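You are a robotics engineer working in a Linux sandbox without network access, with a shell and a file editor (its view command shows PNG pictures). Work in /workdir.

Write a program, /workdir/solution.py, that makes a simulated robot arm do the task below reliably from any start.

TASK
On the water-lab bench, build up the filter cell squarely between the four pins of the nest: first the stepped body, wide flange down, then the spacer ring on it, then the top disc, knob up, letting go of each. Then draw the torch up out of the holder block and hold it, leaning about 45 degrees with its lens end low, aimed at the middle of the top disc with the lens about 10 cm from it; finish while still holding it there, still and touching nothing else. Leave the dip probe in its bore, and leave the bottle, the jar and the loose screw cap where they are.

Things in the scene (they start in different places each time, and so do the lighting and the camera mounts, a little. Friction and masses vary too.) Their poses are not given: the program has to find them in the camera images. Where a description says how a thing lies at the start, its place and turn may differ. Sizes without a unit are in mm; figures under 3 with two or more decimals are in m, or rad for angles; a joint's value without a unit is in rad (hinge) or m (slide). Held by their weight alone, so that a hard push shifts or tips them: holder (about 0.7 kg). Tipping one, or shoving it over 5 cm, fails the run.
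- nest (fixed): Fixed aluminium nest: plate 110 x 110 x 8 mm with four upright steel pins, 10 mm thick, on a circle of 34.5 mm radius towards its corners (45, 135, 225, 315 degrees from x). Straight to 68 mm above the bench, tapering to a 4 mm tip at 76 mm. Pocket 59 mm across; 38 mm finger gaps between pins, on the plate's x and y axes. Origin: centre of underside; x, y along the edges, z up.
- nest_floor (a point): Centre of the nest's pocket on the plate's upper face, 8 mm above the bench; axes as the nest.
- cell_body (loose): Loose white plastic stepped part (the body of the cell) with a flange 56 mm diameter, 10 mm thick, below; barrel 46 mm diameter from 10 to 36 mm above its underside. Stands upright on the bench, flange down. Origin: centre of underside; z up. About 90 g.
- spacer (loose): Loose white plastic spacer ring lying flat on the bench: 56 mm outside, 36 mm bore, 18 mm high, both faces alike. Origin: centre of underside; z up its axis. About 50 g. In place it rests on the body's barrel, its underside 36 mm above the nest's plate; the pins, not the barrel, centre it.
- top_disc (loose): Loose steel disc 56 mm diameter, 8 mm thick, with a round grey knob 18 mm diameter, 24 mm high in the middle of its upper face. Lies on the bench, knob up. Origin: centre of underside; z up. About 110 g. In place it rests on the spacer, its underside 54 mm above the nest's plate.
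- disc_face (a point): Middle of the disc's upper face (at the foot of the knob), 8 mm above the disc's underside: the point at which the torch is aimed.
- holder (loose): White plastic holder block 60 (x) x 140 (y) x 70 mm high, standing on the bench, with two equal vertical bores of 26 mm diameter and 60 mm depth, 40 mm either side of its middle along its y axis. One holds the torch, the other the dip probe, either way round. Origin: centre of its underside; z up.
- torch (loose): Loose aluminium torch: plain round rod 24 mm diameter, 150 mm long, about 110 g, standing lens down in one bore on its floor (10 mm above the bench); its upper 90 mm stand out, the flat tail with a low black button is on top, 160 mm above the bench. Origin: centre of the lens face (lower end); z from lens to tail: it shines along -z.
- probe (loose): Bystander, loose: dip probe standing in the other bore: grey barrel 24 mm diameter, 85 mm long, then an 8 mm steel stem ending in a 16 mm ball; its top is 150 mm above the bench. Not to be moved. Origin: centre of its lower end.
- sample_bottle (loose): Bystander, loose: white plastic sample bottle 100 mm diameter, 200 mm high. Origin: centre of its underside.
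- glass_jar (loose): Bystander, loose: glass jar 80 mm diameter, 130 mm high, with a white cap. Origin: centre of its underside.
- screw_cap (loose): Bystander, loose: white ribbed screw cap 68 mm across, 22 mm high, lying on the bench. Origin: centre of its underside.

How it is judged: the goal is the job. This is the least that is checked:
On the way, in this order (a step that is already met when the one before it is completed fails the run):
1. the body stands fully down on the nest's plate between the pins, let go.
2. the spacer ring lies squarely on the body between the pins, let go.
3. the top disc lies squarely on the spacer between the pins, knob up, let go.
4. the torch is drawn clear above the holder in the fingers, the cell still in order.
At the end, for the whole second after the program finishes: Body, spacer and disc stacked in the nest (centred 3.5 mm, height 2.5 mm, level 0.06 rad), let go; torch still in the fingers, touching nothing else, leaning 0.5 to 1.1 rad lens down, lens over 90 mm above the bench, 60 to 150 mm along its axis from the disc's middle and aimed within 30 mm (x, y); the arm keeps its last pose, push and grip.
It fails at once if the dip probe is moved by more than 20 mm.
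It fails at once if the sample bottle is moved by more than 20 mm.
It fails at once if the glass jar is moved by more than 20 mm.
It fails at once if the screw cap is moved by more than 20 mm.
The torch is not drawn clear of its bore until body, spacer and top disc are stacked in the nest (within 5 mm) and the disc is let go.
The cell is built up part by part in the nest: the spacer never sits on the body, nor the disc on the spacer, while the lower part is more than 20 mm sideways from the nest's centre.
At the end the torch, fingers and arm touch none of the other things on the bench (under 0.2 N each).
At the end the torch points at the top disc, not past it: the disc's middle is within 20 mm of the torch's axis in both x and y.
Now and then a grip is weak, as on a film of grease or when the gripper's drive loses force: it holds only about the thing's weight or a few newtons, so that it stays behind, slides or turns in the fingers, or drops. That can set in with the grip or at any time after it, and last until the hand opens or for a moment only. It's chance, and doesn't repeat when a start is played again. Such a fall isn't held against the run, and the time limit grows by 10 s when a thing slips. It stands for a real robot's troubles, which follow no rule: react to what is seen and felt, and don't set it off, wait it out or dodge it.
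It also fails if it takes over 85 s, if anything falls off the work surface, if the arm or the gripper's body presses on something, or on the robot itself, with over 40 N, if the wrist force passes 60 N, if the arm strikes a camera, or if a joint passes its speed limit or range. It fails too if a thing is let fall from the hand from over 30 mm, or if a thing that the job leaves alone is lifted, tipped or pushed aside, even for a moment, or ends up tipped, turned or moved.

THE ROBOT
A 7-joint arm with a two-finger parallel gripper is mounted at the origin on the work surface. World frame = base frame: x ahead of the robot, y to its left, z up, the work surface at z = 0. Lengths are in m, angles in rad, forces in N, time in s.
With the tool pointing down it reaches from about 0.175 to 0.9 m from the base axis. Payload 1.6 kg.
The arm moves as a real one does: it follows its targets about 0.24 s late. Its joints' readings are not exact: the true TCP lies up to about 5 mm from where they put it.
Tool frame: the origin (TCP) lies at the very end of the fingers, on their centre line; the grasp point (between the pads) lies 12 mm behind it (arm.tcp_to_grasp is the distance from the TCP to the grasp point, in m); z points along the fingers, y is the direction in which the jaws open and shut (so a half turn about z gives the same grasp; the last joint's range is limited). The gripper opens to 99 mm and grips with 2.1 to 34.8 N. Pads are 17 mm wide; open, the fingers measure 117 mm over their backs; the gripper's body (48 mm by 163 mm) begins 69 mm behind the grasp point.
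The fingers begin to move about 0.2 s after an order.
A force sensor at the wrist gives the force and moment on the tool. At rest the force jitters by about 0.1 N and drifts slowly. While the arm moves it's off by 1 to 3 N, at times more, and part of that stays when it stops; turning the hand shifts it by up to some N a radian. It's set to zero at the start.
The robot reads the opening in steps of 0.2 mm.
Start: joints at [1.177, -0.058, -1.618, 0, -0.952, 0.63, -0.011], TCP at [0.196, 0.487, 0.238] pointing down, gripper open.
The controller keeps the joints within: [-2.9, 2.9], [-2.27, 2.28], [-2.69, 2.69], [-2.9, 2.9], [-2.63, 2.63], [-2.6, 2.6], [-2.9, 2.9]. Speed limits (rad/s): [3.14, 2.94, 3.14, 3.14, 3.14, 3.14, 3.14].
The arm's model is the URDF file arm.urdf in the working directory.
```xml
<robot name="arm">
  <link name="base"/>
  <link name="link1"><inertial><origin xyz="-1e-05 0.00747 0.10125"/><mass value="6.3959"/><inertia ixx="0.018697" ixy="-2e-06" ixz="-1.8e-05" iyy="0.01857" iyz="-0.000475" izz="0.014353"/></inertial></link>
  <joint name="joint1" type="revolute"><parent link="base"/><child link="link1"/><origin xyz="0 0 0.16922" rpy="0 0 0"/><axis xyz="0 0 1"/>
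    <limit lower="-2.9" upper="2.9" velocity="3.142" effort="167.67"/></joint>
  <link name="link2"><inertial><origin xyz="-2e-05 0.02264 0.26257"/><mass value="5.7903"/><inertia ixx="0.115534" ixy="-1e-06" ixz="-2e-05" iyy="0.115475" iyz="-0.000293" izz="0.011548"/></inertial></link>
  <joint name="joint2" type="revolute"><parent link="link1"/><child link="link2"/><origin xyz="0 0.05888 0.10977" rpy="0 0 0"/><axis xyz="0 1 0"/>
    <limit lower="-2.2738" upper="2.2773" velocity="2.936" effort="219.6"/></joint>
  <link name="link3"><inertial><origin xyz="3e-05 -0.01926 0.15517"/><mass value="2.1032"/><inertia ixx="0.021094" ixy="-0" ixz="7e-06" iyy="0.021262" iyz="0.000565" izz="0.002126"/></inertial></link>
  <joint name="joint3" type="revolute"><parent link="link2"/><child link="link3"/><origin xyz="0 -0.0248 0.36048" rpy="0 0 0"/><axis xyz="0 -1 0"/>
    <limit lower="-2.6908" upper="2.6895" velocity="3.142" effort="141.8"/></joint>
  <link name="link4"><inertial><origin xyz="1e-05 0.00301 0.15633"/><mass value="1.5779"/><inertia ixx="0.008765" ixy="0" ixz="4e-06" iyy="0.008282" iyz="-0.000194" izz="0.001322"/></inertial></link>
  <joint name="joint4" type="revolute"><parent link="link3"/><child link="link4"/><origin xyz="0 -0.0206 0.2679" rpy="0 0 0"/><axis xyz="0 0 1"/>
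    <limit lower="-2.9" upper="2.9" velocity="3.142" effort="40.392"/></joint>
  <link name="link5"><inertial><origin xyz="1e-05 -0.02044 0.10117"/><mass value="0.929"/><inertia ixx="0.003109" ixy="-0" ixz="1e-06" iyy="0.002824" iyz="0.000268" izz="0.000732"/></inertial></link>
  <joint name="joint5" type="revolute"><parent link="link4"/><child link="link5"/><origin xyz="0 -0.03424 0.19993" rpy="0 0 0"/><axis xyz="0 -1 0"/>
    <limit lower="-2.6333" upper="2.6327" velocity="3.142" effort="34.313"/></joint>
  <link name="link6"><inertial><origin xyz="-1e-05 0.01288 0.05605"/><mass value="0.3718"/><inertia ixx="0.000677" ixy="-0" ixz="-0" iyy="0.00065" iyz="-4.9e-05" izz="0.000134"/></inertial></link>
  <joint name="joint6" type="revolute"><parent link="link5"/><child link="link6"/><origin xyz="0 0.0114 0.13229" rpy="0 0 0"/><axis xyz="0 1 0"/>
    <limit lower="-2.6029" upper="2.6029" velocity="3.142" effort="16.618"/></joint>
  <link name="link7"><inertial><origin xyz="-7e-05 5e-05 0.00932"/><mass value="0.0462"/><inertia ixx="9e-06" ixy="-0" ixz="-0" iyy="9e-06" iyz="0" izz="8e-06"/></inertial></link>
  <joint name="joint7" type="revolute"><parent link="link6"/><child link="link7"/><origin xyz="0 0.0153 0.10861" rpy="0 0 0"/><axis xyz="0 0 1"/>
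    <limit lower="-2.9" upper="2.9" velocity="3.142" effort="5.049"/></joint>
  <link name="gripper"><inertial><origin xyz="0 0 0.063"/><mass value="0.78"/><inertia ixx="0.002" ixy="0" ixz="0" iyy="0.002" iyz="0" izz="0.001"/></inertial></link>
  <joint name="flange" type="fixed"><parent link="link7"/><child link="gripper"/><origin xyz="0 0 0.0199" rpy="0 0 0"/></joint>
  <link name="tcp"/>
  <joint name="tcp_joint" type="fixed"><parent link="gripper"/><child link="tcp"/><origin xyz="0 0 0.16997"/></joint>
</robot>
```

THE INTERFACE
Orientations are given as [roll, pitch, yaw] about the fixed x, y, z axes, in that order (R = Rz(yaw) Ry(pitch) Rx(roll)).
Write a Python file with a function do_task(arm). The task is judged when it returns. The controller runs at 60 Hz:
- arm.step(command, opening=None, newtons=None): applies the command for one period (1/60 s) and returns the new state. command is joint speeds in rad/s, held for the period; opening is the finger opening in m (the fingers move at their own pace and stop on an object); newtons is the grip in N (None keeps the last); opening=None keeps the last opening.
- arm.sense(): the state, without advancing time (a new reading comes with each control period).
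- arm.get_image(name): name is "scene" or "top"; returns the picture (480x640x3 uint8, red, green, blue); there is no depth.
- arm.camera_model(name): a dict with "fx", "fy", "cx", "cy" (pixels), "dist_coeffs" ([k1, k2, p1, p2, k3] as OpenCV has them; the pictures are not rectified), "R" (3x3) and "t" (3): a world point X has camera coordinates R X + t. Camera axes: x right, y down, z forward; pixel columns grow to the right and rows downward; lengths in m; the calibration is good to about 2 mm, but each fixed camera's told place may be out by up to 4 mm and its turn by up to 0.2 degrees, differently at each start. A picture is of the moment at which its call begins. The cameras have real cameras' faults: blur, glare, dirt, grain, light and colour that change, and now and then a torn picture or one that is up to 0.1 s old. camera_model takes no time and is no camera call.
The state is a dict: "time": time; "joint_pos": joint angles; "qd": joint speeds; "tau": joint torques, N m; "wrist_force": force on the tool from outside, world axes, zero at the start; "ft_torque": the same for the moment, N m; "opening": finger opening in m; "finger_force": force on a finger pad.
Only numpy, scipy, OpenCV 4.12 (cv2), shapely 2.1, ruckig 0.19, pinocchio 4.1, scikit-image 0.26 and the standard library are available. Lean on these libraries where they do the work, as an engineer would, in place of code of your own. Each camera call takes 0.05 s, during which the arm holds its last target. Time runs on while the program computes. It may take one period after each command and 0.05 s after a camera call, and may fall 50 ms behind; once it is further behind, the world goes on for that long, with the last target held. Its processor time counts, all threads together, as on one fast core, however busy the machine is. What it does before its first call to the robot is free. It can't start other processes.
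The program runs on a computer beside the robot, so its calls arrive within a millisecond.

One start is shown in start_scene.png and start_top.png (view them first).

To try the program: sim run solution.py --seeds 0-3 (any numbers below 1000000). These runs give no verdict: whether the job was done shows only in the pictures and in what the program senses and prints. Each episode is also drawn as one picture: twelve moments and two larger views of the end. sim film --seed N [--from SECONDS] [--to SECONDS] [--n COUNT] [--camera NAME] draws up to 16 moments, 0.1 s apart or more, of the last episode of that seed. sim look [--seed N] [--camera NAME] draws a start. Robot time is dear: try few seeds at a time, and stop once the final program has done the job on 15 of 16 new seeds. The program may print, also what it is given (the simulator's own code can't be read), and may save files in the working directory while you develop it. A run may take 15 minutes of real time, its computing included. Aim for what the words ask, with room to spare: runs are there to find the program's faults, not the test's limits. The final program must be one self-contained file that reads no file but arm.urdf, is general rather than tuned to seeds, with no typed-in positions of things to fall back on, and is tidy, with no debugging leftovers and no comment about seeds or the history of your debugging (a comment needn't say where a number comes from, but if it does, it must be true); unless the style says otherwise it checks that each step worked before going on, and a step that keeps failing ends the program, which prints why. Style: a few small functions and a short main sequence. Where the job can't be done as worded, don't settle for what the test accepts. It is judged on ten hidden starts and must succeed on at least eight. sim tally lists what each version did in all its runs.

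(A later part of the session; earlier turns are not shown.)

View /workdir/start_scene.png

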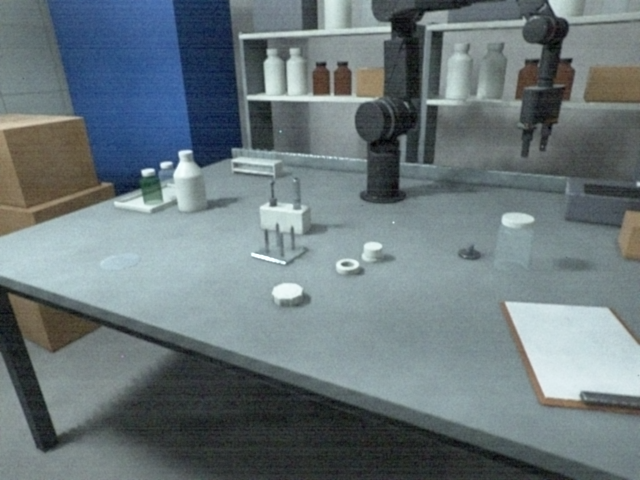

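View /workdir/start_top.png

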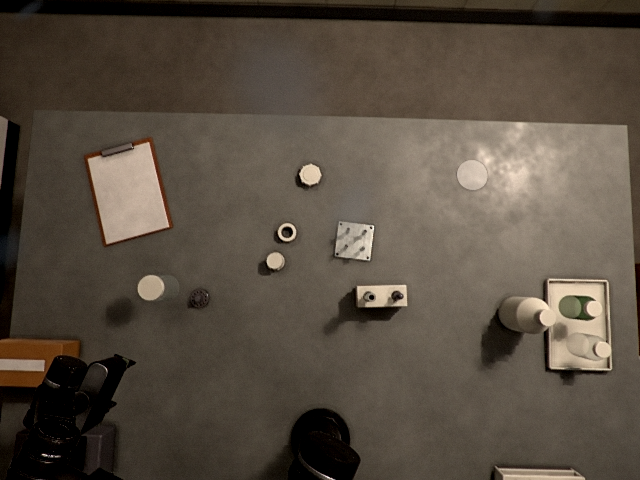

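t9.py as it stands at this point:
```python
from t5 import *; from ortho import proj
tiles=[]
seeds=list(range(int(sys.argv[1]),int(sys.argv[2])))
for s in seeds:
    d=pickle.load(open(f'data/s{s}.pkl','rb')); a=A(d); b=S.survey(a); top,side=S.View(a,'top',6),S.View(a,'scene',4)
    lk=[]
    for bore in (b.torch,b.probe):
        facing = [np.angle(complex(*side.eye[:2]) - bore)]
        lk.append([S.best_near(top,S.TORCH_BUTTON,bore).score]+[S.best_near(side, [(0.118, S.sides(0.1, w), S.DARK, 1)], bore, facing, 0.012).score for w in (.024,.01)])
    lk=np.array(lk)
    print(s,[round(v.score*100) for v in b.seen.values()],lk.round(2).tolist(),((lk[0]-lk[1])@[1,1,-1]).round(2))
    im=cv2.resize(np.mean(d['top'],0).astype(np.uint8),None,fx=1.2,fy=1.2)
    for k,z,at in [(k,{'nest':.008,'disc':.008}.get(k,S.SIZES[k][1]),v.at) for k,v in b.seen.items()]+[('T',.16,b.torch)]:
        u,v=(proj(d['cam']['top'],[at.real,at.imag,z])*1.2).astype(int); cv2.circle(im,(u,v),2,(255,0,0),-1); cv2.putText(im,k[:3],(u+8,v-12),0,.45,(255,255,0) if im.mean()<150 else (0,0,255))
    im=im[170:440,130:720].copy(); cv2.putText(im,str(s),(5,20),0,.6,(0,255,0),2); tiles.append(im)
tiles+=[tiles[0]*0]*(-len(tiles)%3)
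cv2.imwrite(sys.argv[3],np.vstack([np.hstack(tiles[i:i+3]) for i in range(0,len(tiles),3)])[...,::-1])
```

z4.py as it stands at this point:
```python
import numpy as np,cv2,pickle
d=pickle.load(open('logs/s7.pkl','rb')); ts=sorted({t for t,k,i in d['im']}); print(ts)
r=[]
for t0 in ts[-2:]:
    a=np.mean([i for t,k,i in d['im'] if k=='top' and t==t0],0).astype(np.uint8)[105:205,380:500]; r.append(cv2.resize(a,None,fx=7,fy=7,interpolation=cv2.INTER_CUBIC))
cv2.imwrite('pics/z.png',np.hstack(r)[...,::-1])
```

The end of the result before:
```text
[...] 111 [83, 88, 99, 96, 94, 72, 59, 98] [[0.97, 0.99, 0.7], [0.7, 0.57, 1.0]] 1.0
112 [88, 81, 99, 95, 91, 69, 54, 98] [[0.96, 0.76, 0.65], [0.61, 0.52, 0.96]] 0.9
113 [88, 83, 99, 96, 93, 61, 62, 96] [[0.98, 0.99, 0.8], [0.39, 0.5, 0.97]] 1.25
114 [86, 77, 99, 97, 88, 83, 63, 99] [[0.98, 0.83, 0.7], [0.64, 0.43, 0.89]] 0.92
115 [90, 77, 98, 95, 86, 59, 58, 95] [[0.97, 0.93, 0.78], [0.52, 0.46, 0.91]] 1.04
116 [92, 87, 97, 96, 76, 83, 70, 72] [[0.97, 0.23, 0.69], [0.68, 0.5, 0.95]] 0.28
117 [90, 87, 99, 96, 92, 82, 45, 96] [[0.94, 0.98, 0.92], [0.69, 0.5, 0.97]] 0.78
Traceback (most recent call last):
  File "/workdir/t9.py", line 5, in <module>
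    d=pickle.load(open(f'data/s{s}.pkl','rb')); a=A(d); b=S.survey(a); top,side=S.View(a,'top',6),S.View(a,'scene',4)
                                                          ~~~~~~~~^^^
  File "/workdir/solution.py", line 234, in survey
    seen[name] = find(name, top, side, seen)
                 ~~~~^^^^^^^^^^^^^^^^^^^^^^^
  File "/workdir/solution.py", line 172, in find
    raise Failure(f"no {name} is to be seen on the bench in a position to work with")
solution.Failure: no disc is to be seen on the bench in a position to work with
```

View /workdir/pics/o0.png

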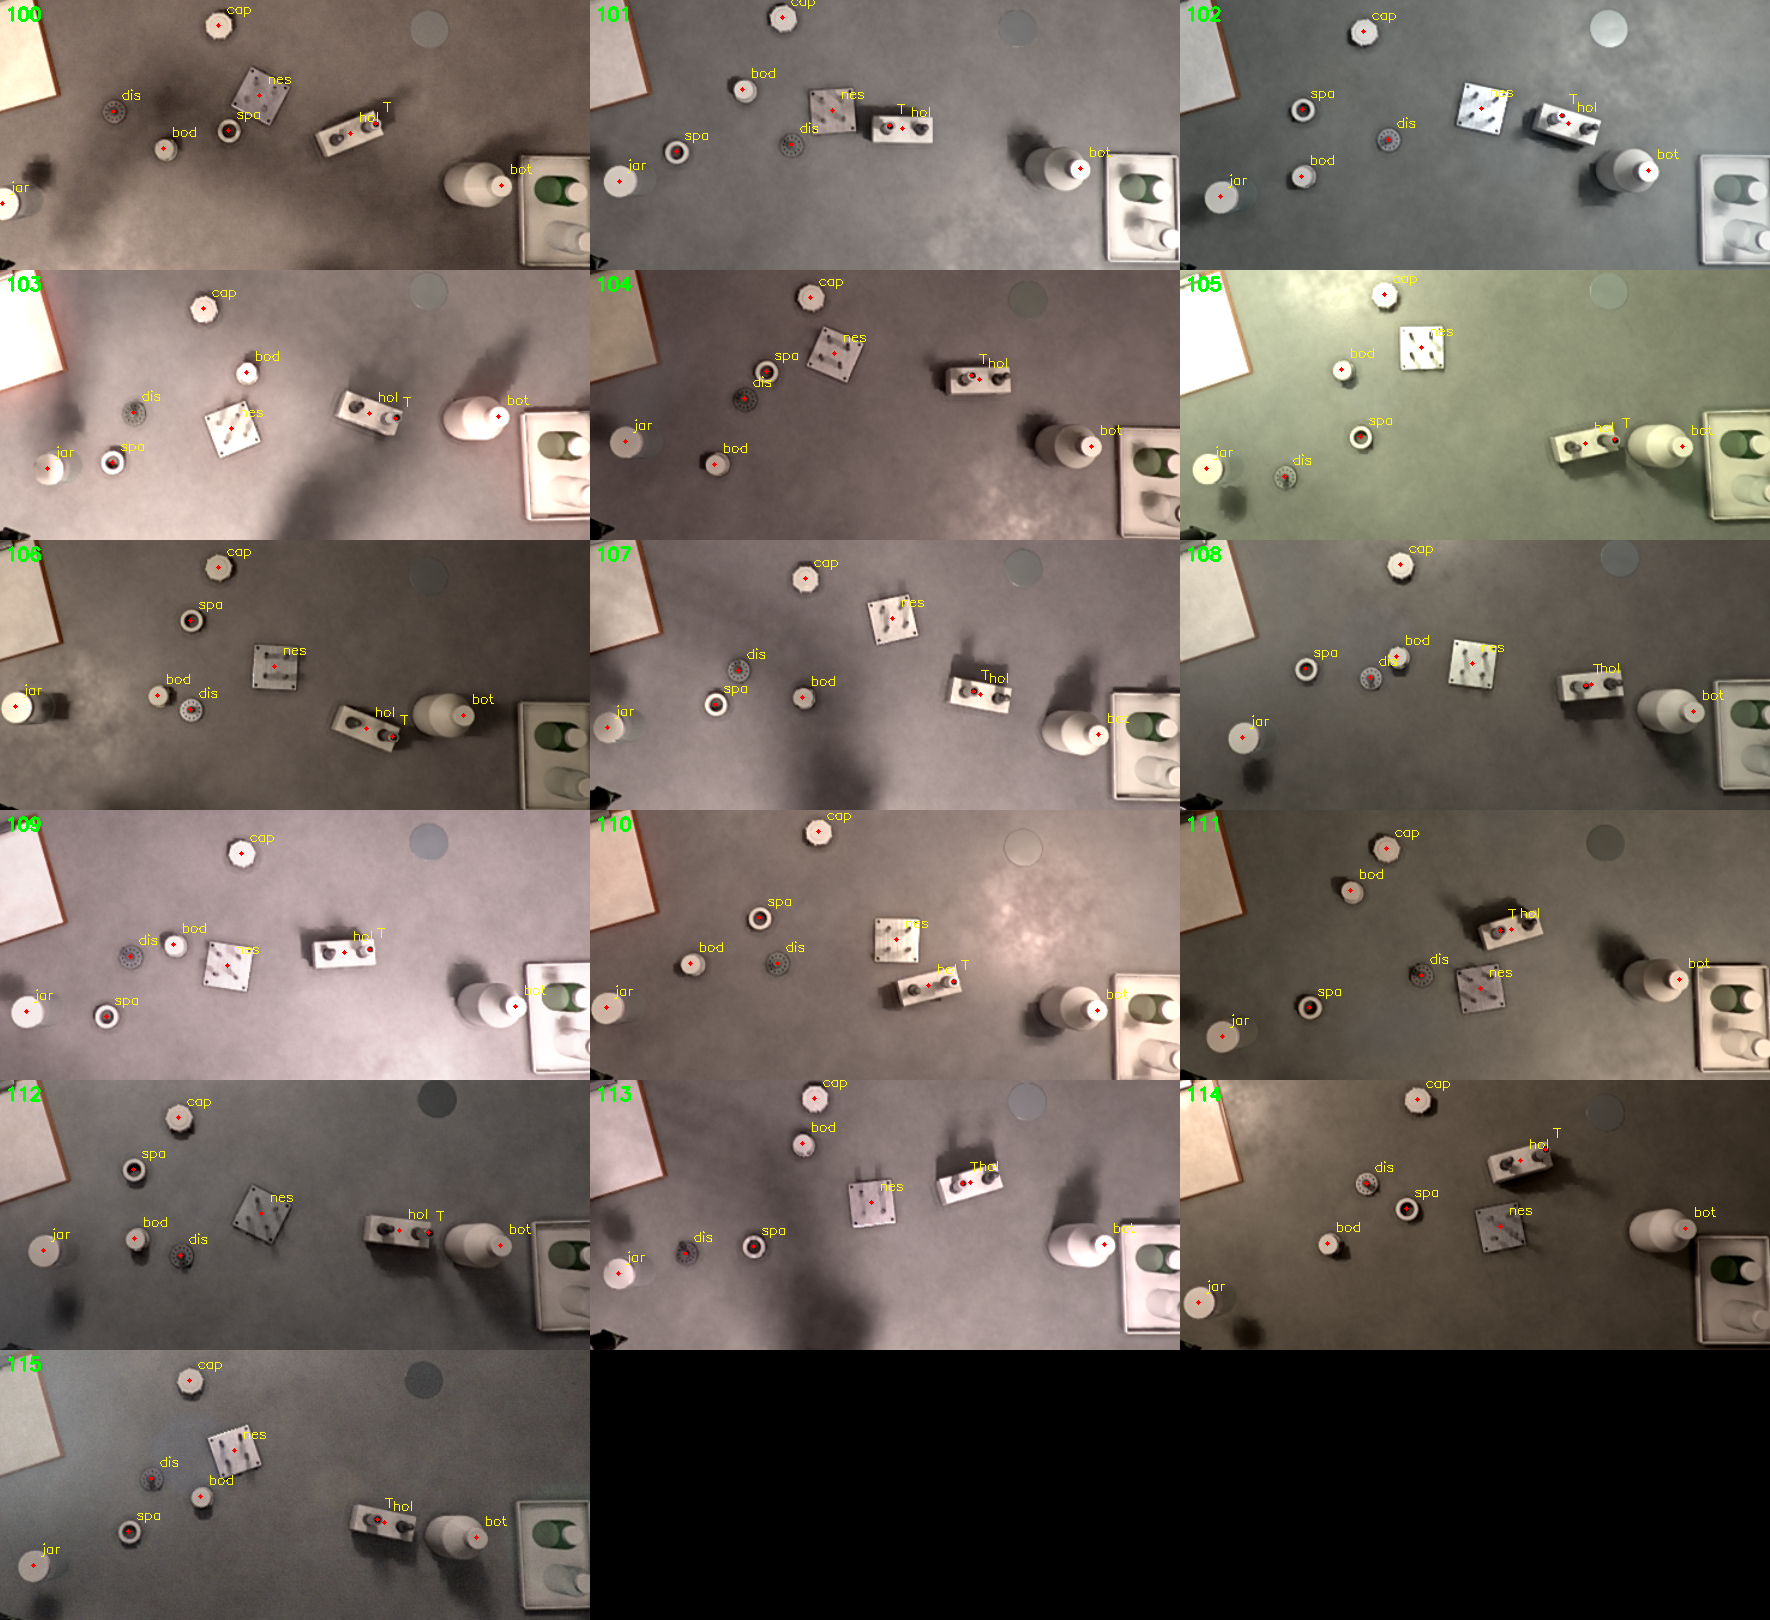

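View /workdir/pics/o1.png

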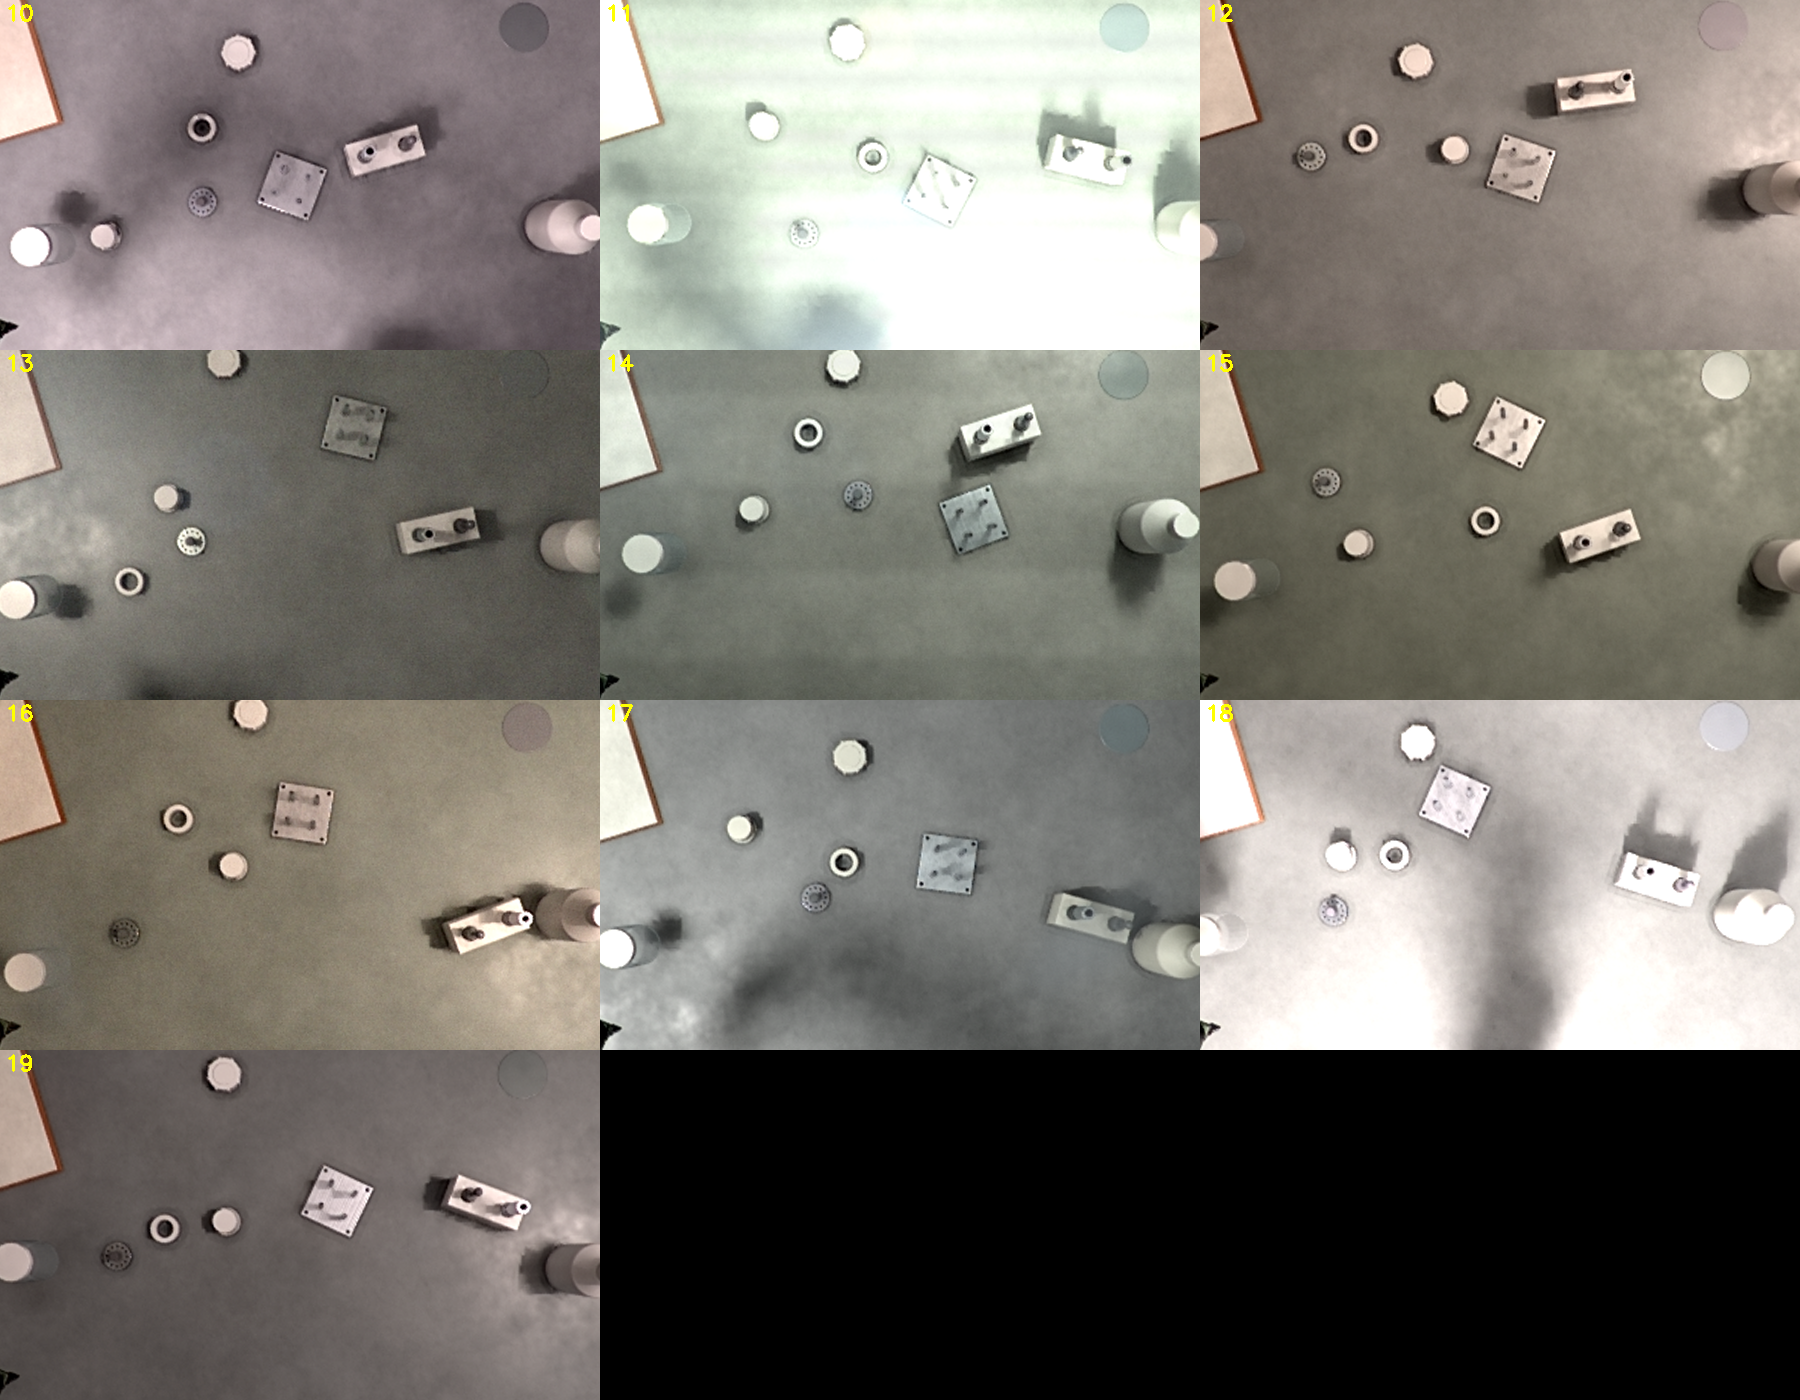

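```bash
cd /workdir; sed -i 's/^tiles=\[\]/tiles=[]; S.LEAST_SCORE.clear()/' t9.py; OMP_NUM_THREADS=1 python3 t9.py 116 132 pics/o1.png; python3 -c "
import numpy as np,cv2,pickle
d=pickle.load(open('data/s118.pkl','rb'))
a=np.mean(d['top'],0).astype(np.uint8)[170:340,140:440]; b=np.mean(d['scene'],0).astype(np.uint8)[170:340,280:580]
cv2.imwrite('pics/z.png',cv2.resize(np.hstack([a,b]),None,fx=3,fy=3,interpolation=cv2.INTER_CUBIC)[...,::-1])"
```

View /workdir/pics/o1.png

View /workdir/pics/z.png

```text
116 [92, 87, 97, 96, 76, 83, 70, 72] [[0.97, 0.23, 0.69], [0.68, 0.5, 0.95]] 0.28
117 [90, 87, 99, 96, 92, 82, 45, 96] [[0.94, 0.98, 0.92], [0.69, 0.5, 0.97]] 0.78
118 [84, 79, 99, 96, 88, 32, 70, 71] [[0.97, 0.91, 0.87], [0.76, 0.48, 0.98]] 0.74
119 [94, 79, 99, 96, 85, 86, 63, 97] [[0.98, 0.98, 0.69], [0.52, 0.53, 0.97]] 1.19
120 [84, 79, 99, 95, 91, 57, 55, 95] [[0.96, 0.58, 0.32], [0.65, 0.9, 0.87]] 0.54
121 [91, 84, 99, 95, 88, 67, 62, 99] [[0.98, 0.82, 0.62], [0.67, 0.49, 0.94]] 0.95
122 [93, 84, 99, 96, 90, 81, 72, 99] [[0.97, 0.68, 0.86], [0.61, 0.5, 0.97]] 0.66
123 [88, 79, 99, 95, 87, 75, 59, 99] [[0.97, 0.91, 0.83], [0.67, 0.52, 0.93]] 0.79
124 [91, 89, 99, 96, 97, 70, 55, 99] [[0.98, 0.99, 0.68], [0.85, 0.52, 0.99]] 0.9
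125 [91, 86, 97, 96, 86, 79, 71, 97] [[0.98, 0.98, 0.91], [0.69, 0.49, 0.98]] 0.85
126 [92, 91, 99, 95, 91, 84, 56, 99] [[0.98, 0.97, 0.93], [0.52, 0.51, 0.98]] 0.98
127 [88, 83, 99, 96, 93, 77, 59, 98] [[0.98, 0.92, 0.65], [0.68, 0.45, 0.9]] 1.03
128 [93, 87, 99, 97, 94, 65, 64, 95] [[0.99, 0.96, 0.63], [0.59, 0.53, 0.97]] 1.17
129 [87, 81, 99, 96, 92, 61, 52, 98] [[0.98, 0.99, 0.58], [0.78, 0.53, 0.99]] 1.07
130 [92, 81, 99, 96, 92, 78, 61, 94] [[0.98, 0.71, 0.82], [0.68, 0.56, 0.94]] 0.57
131 [81, 84, 98, 96, 93, 55, 63, 96] [[0.98, 0.99, 0.84], [0.49, 0.53, 0.99]] 1.1
```

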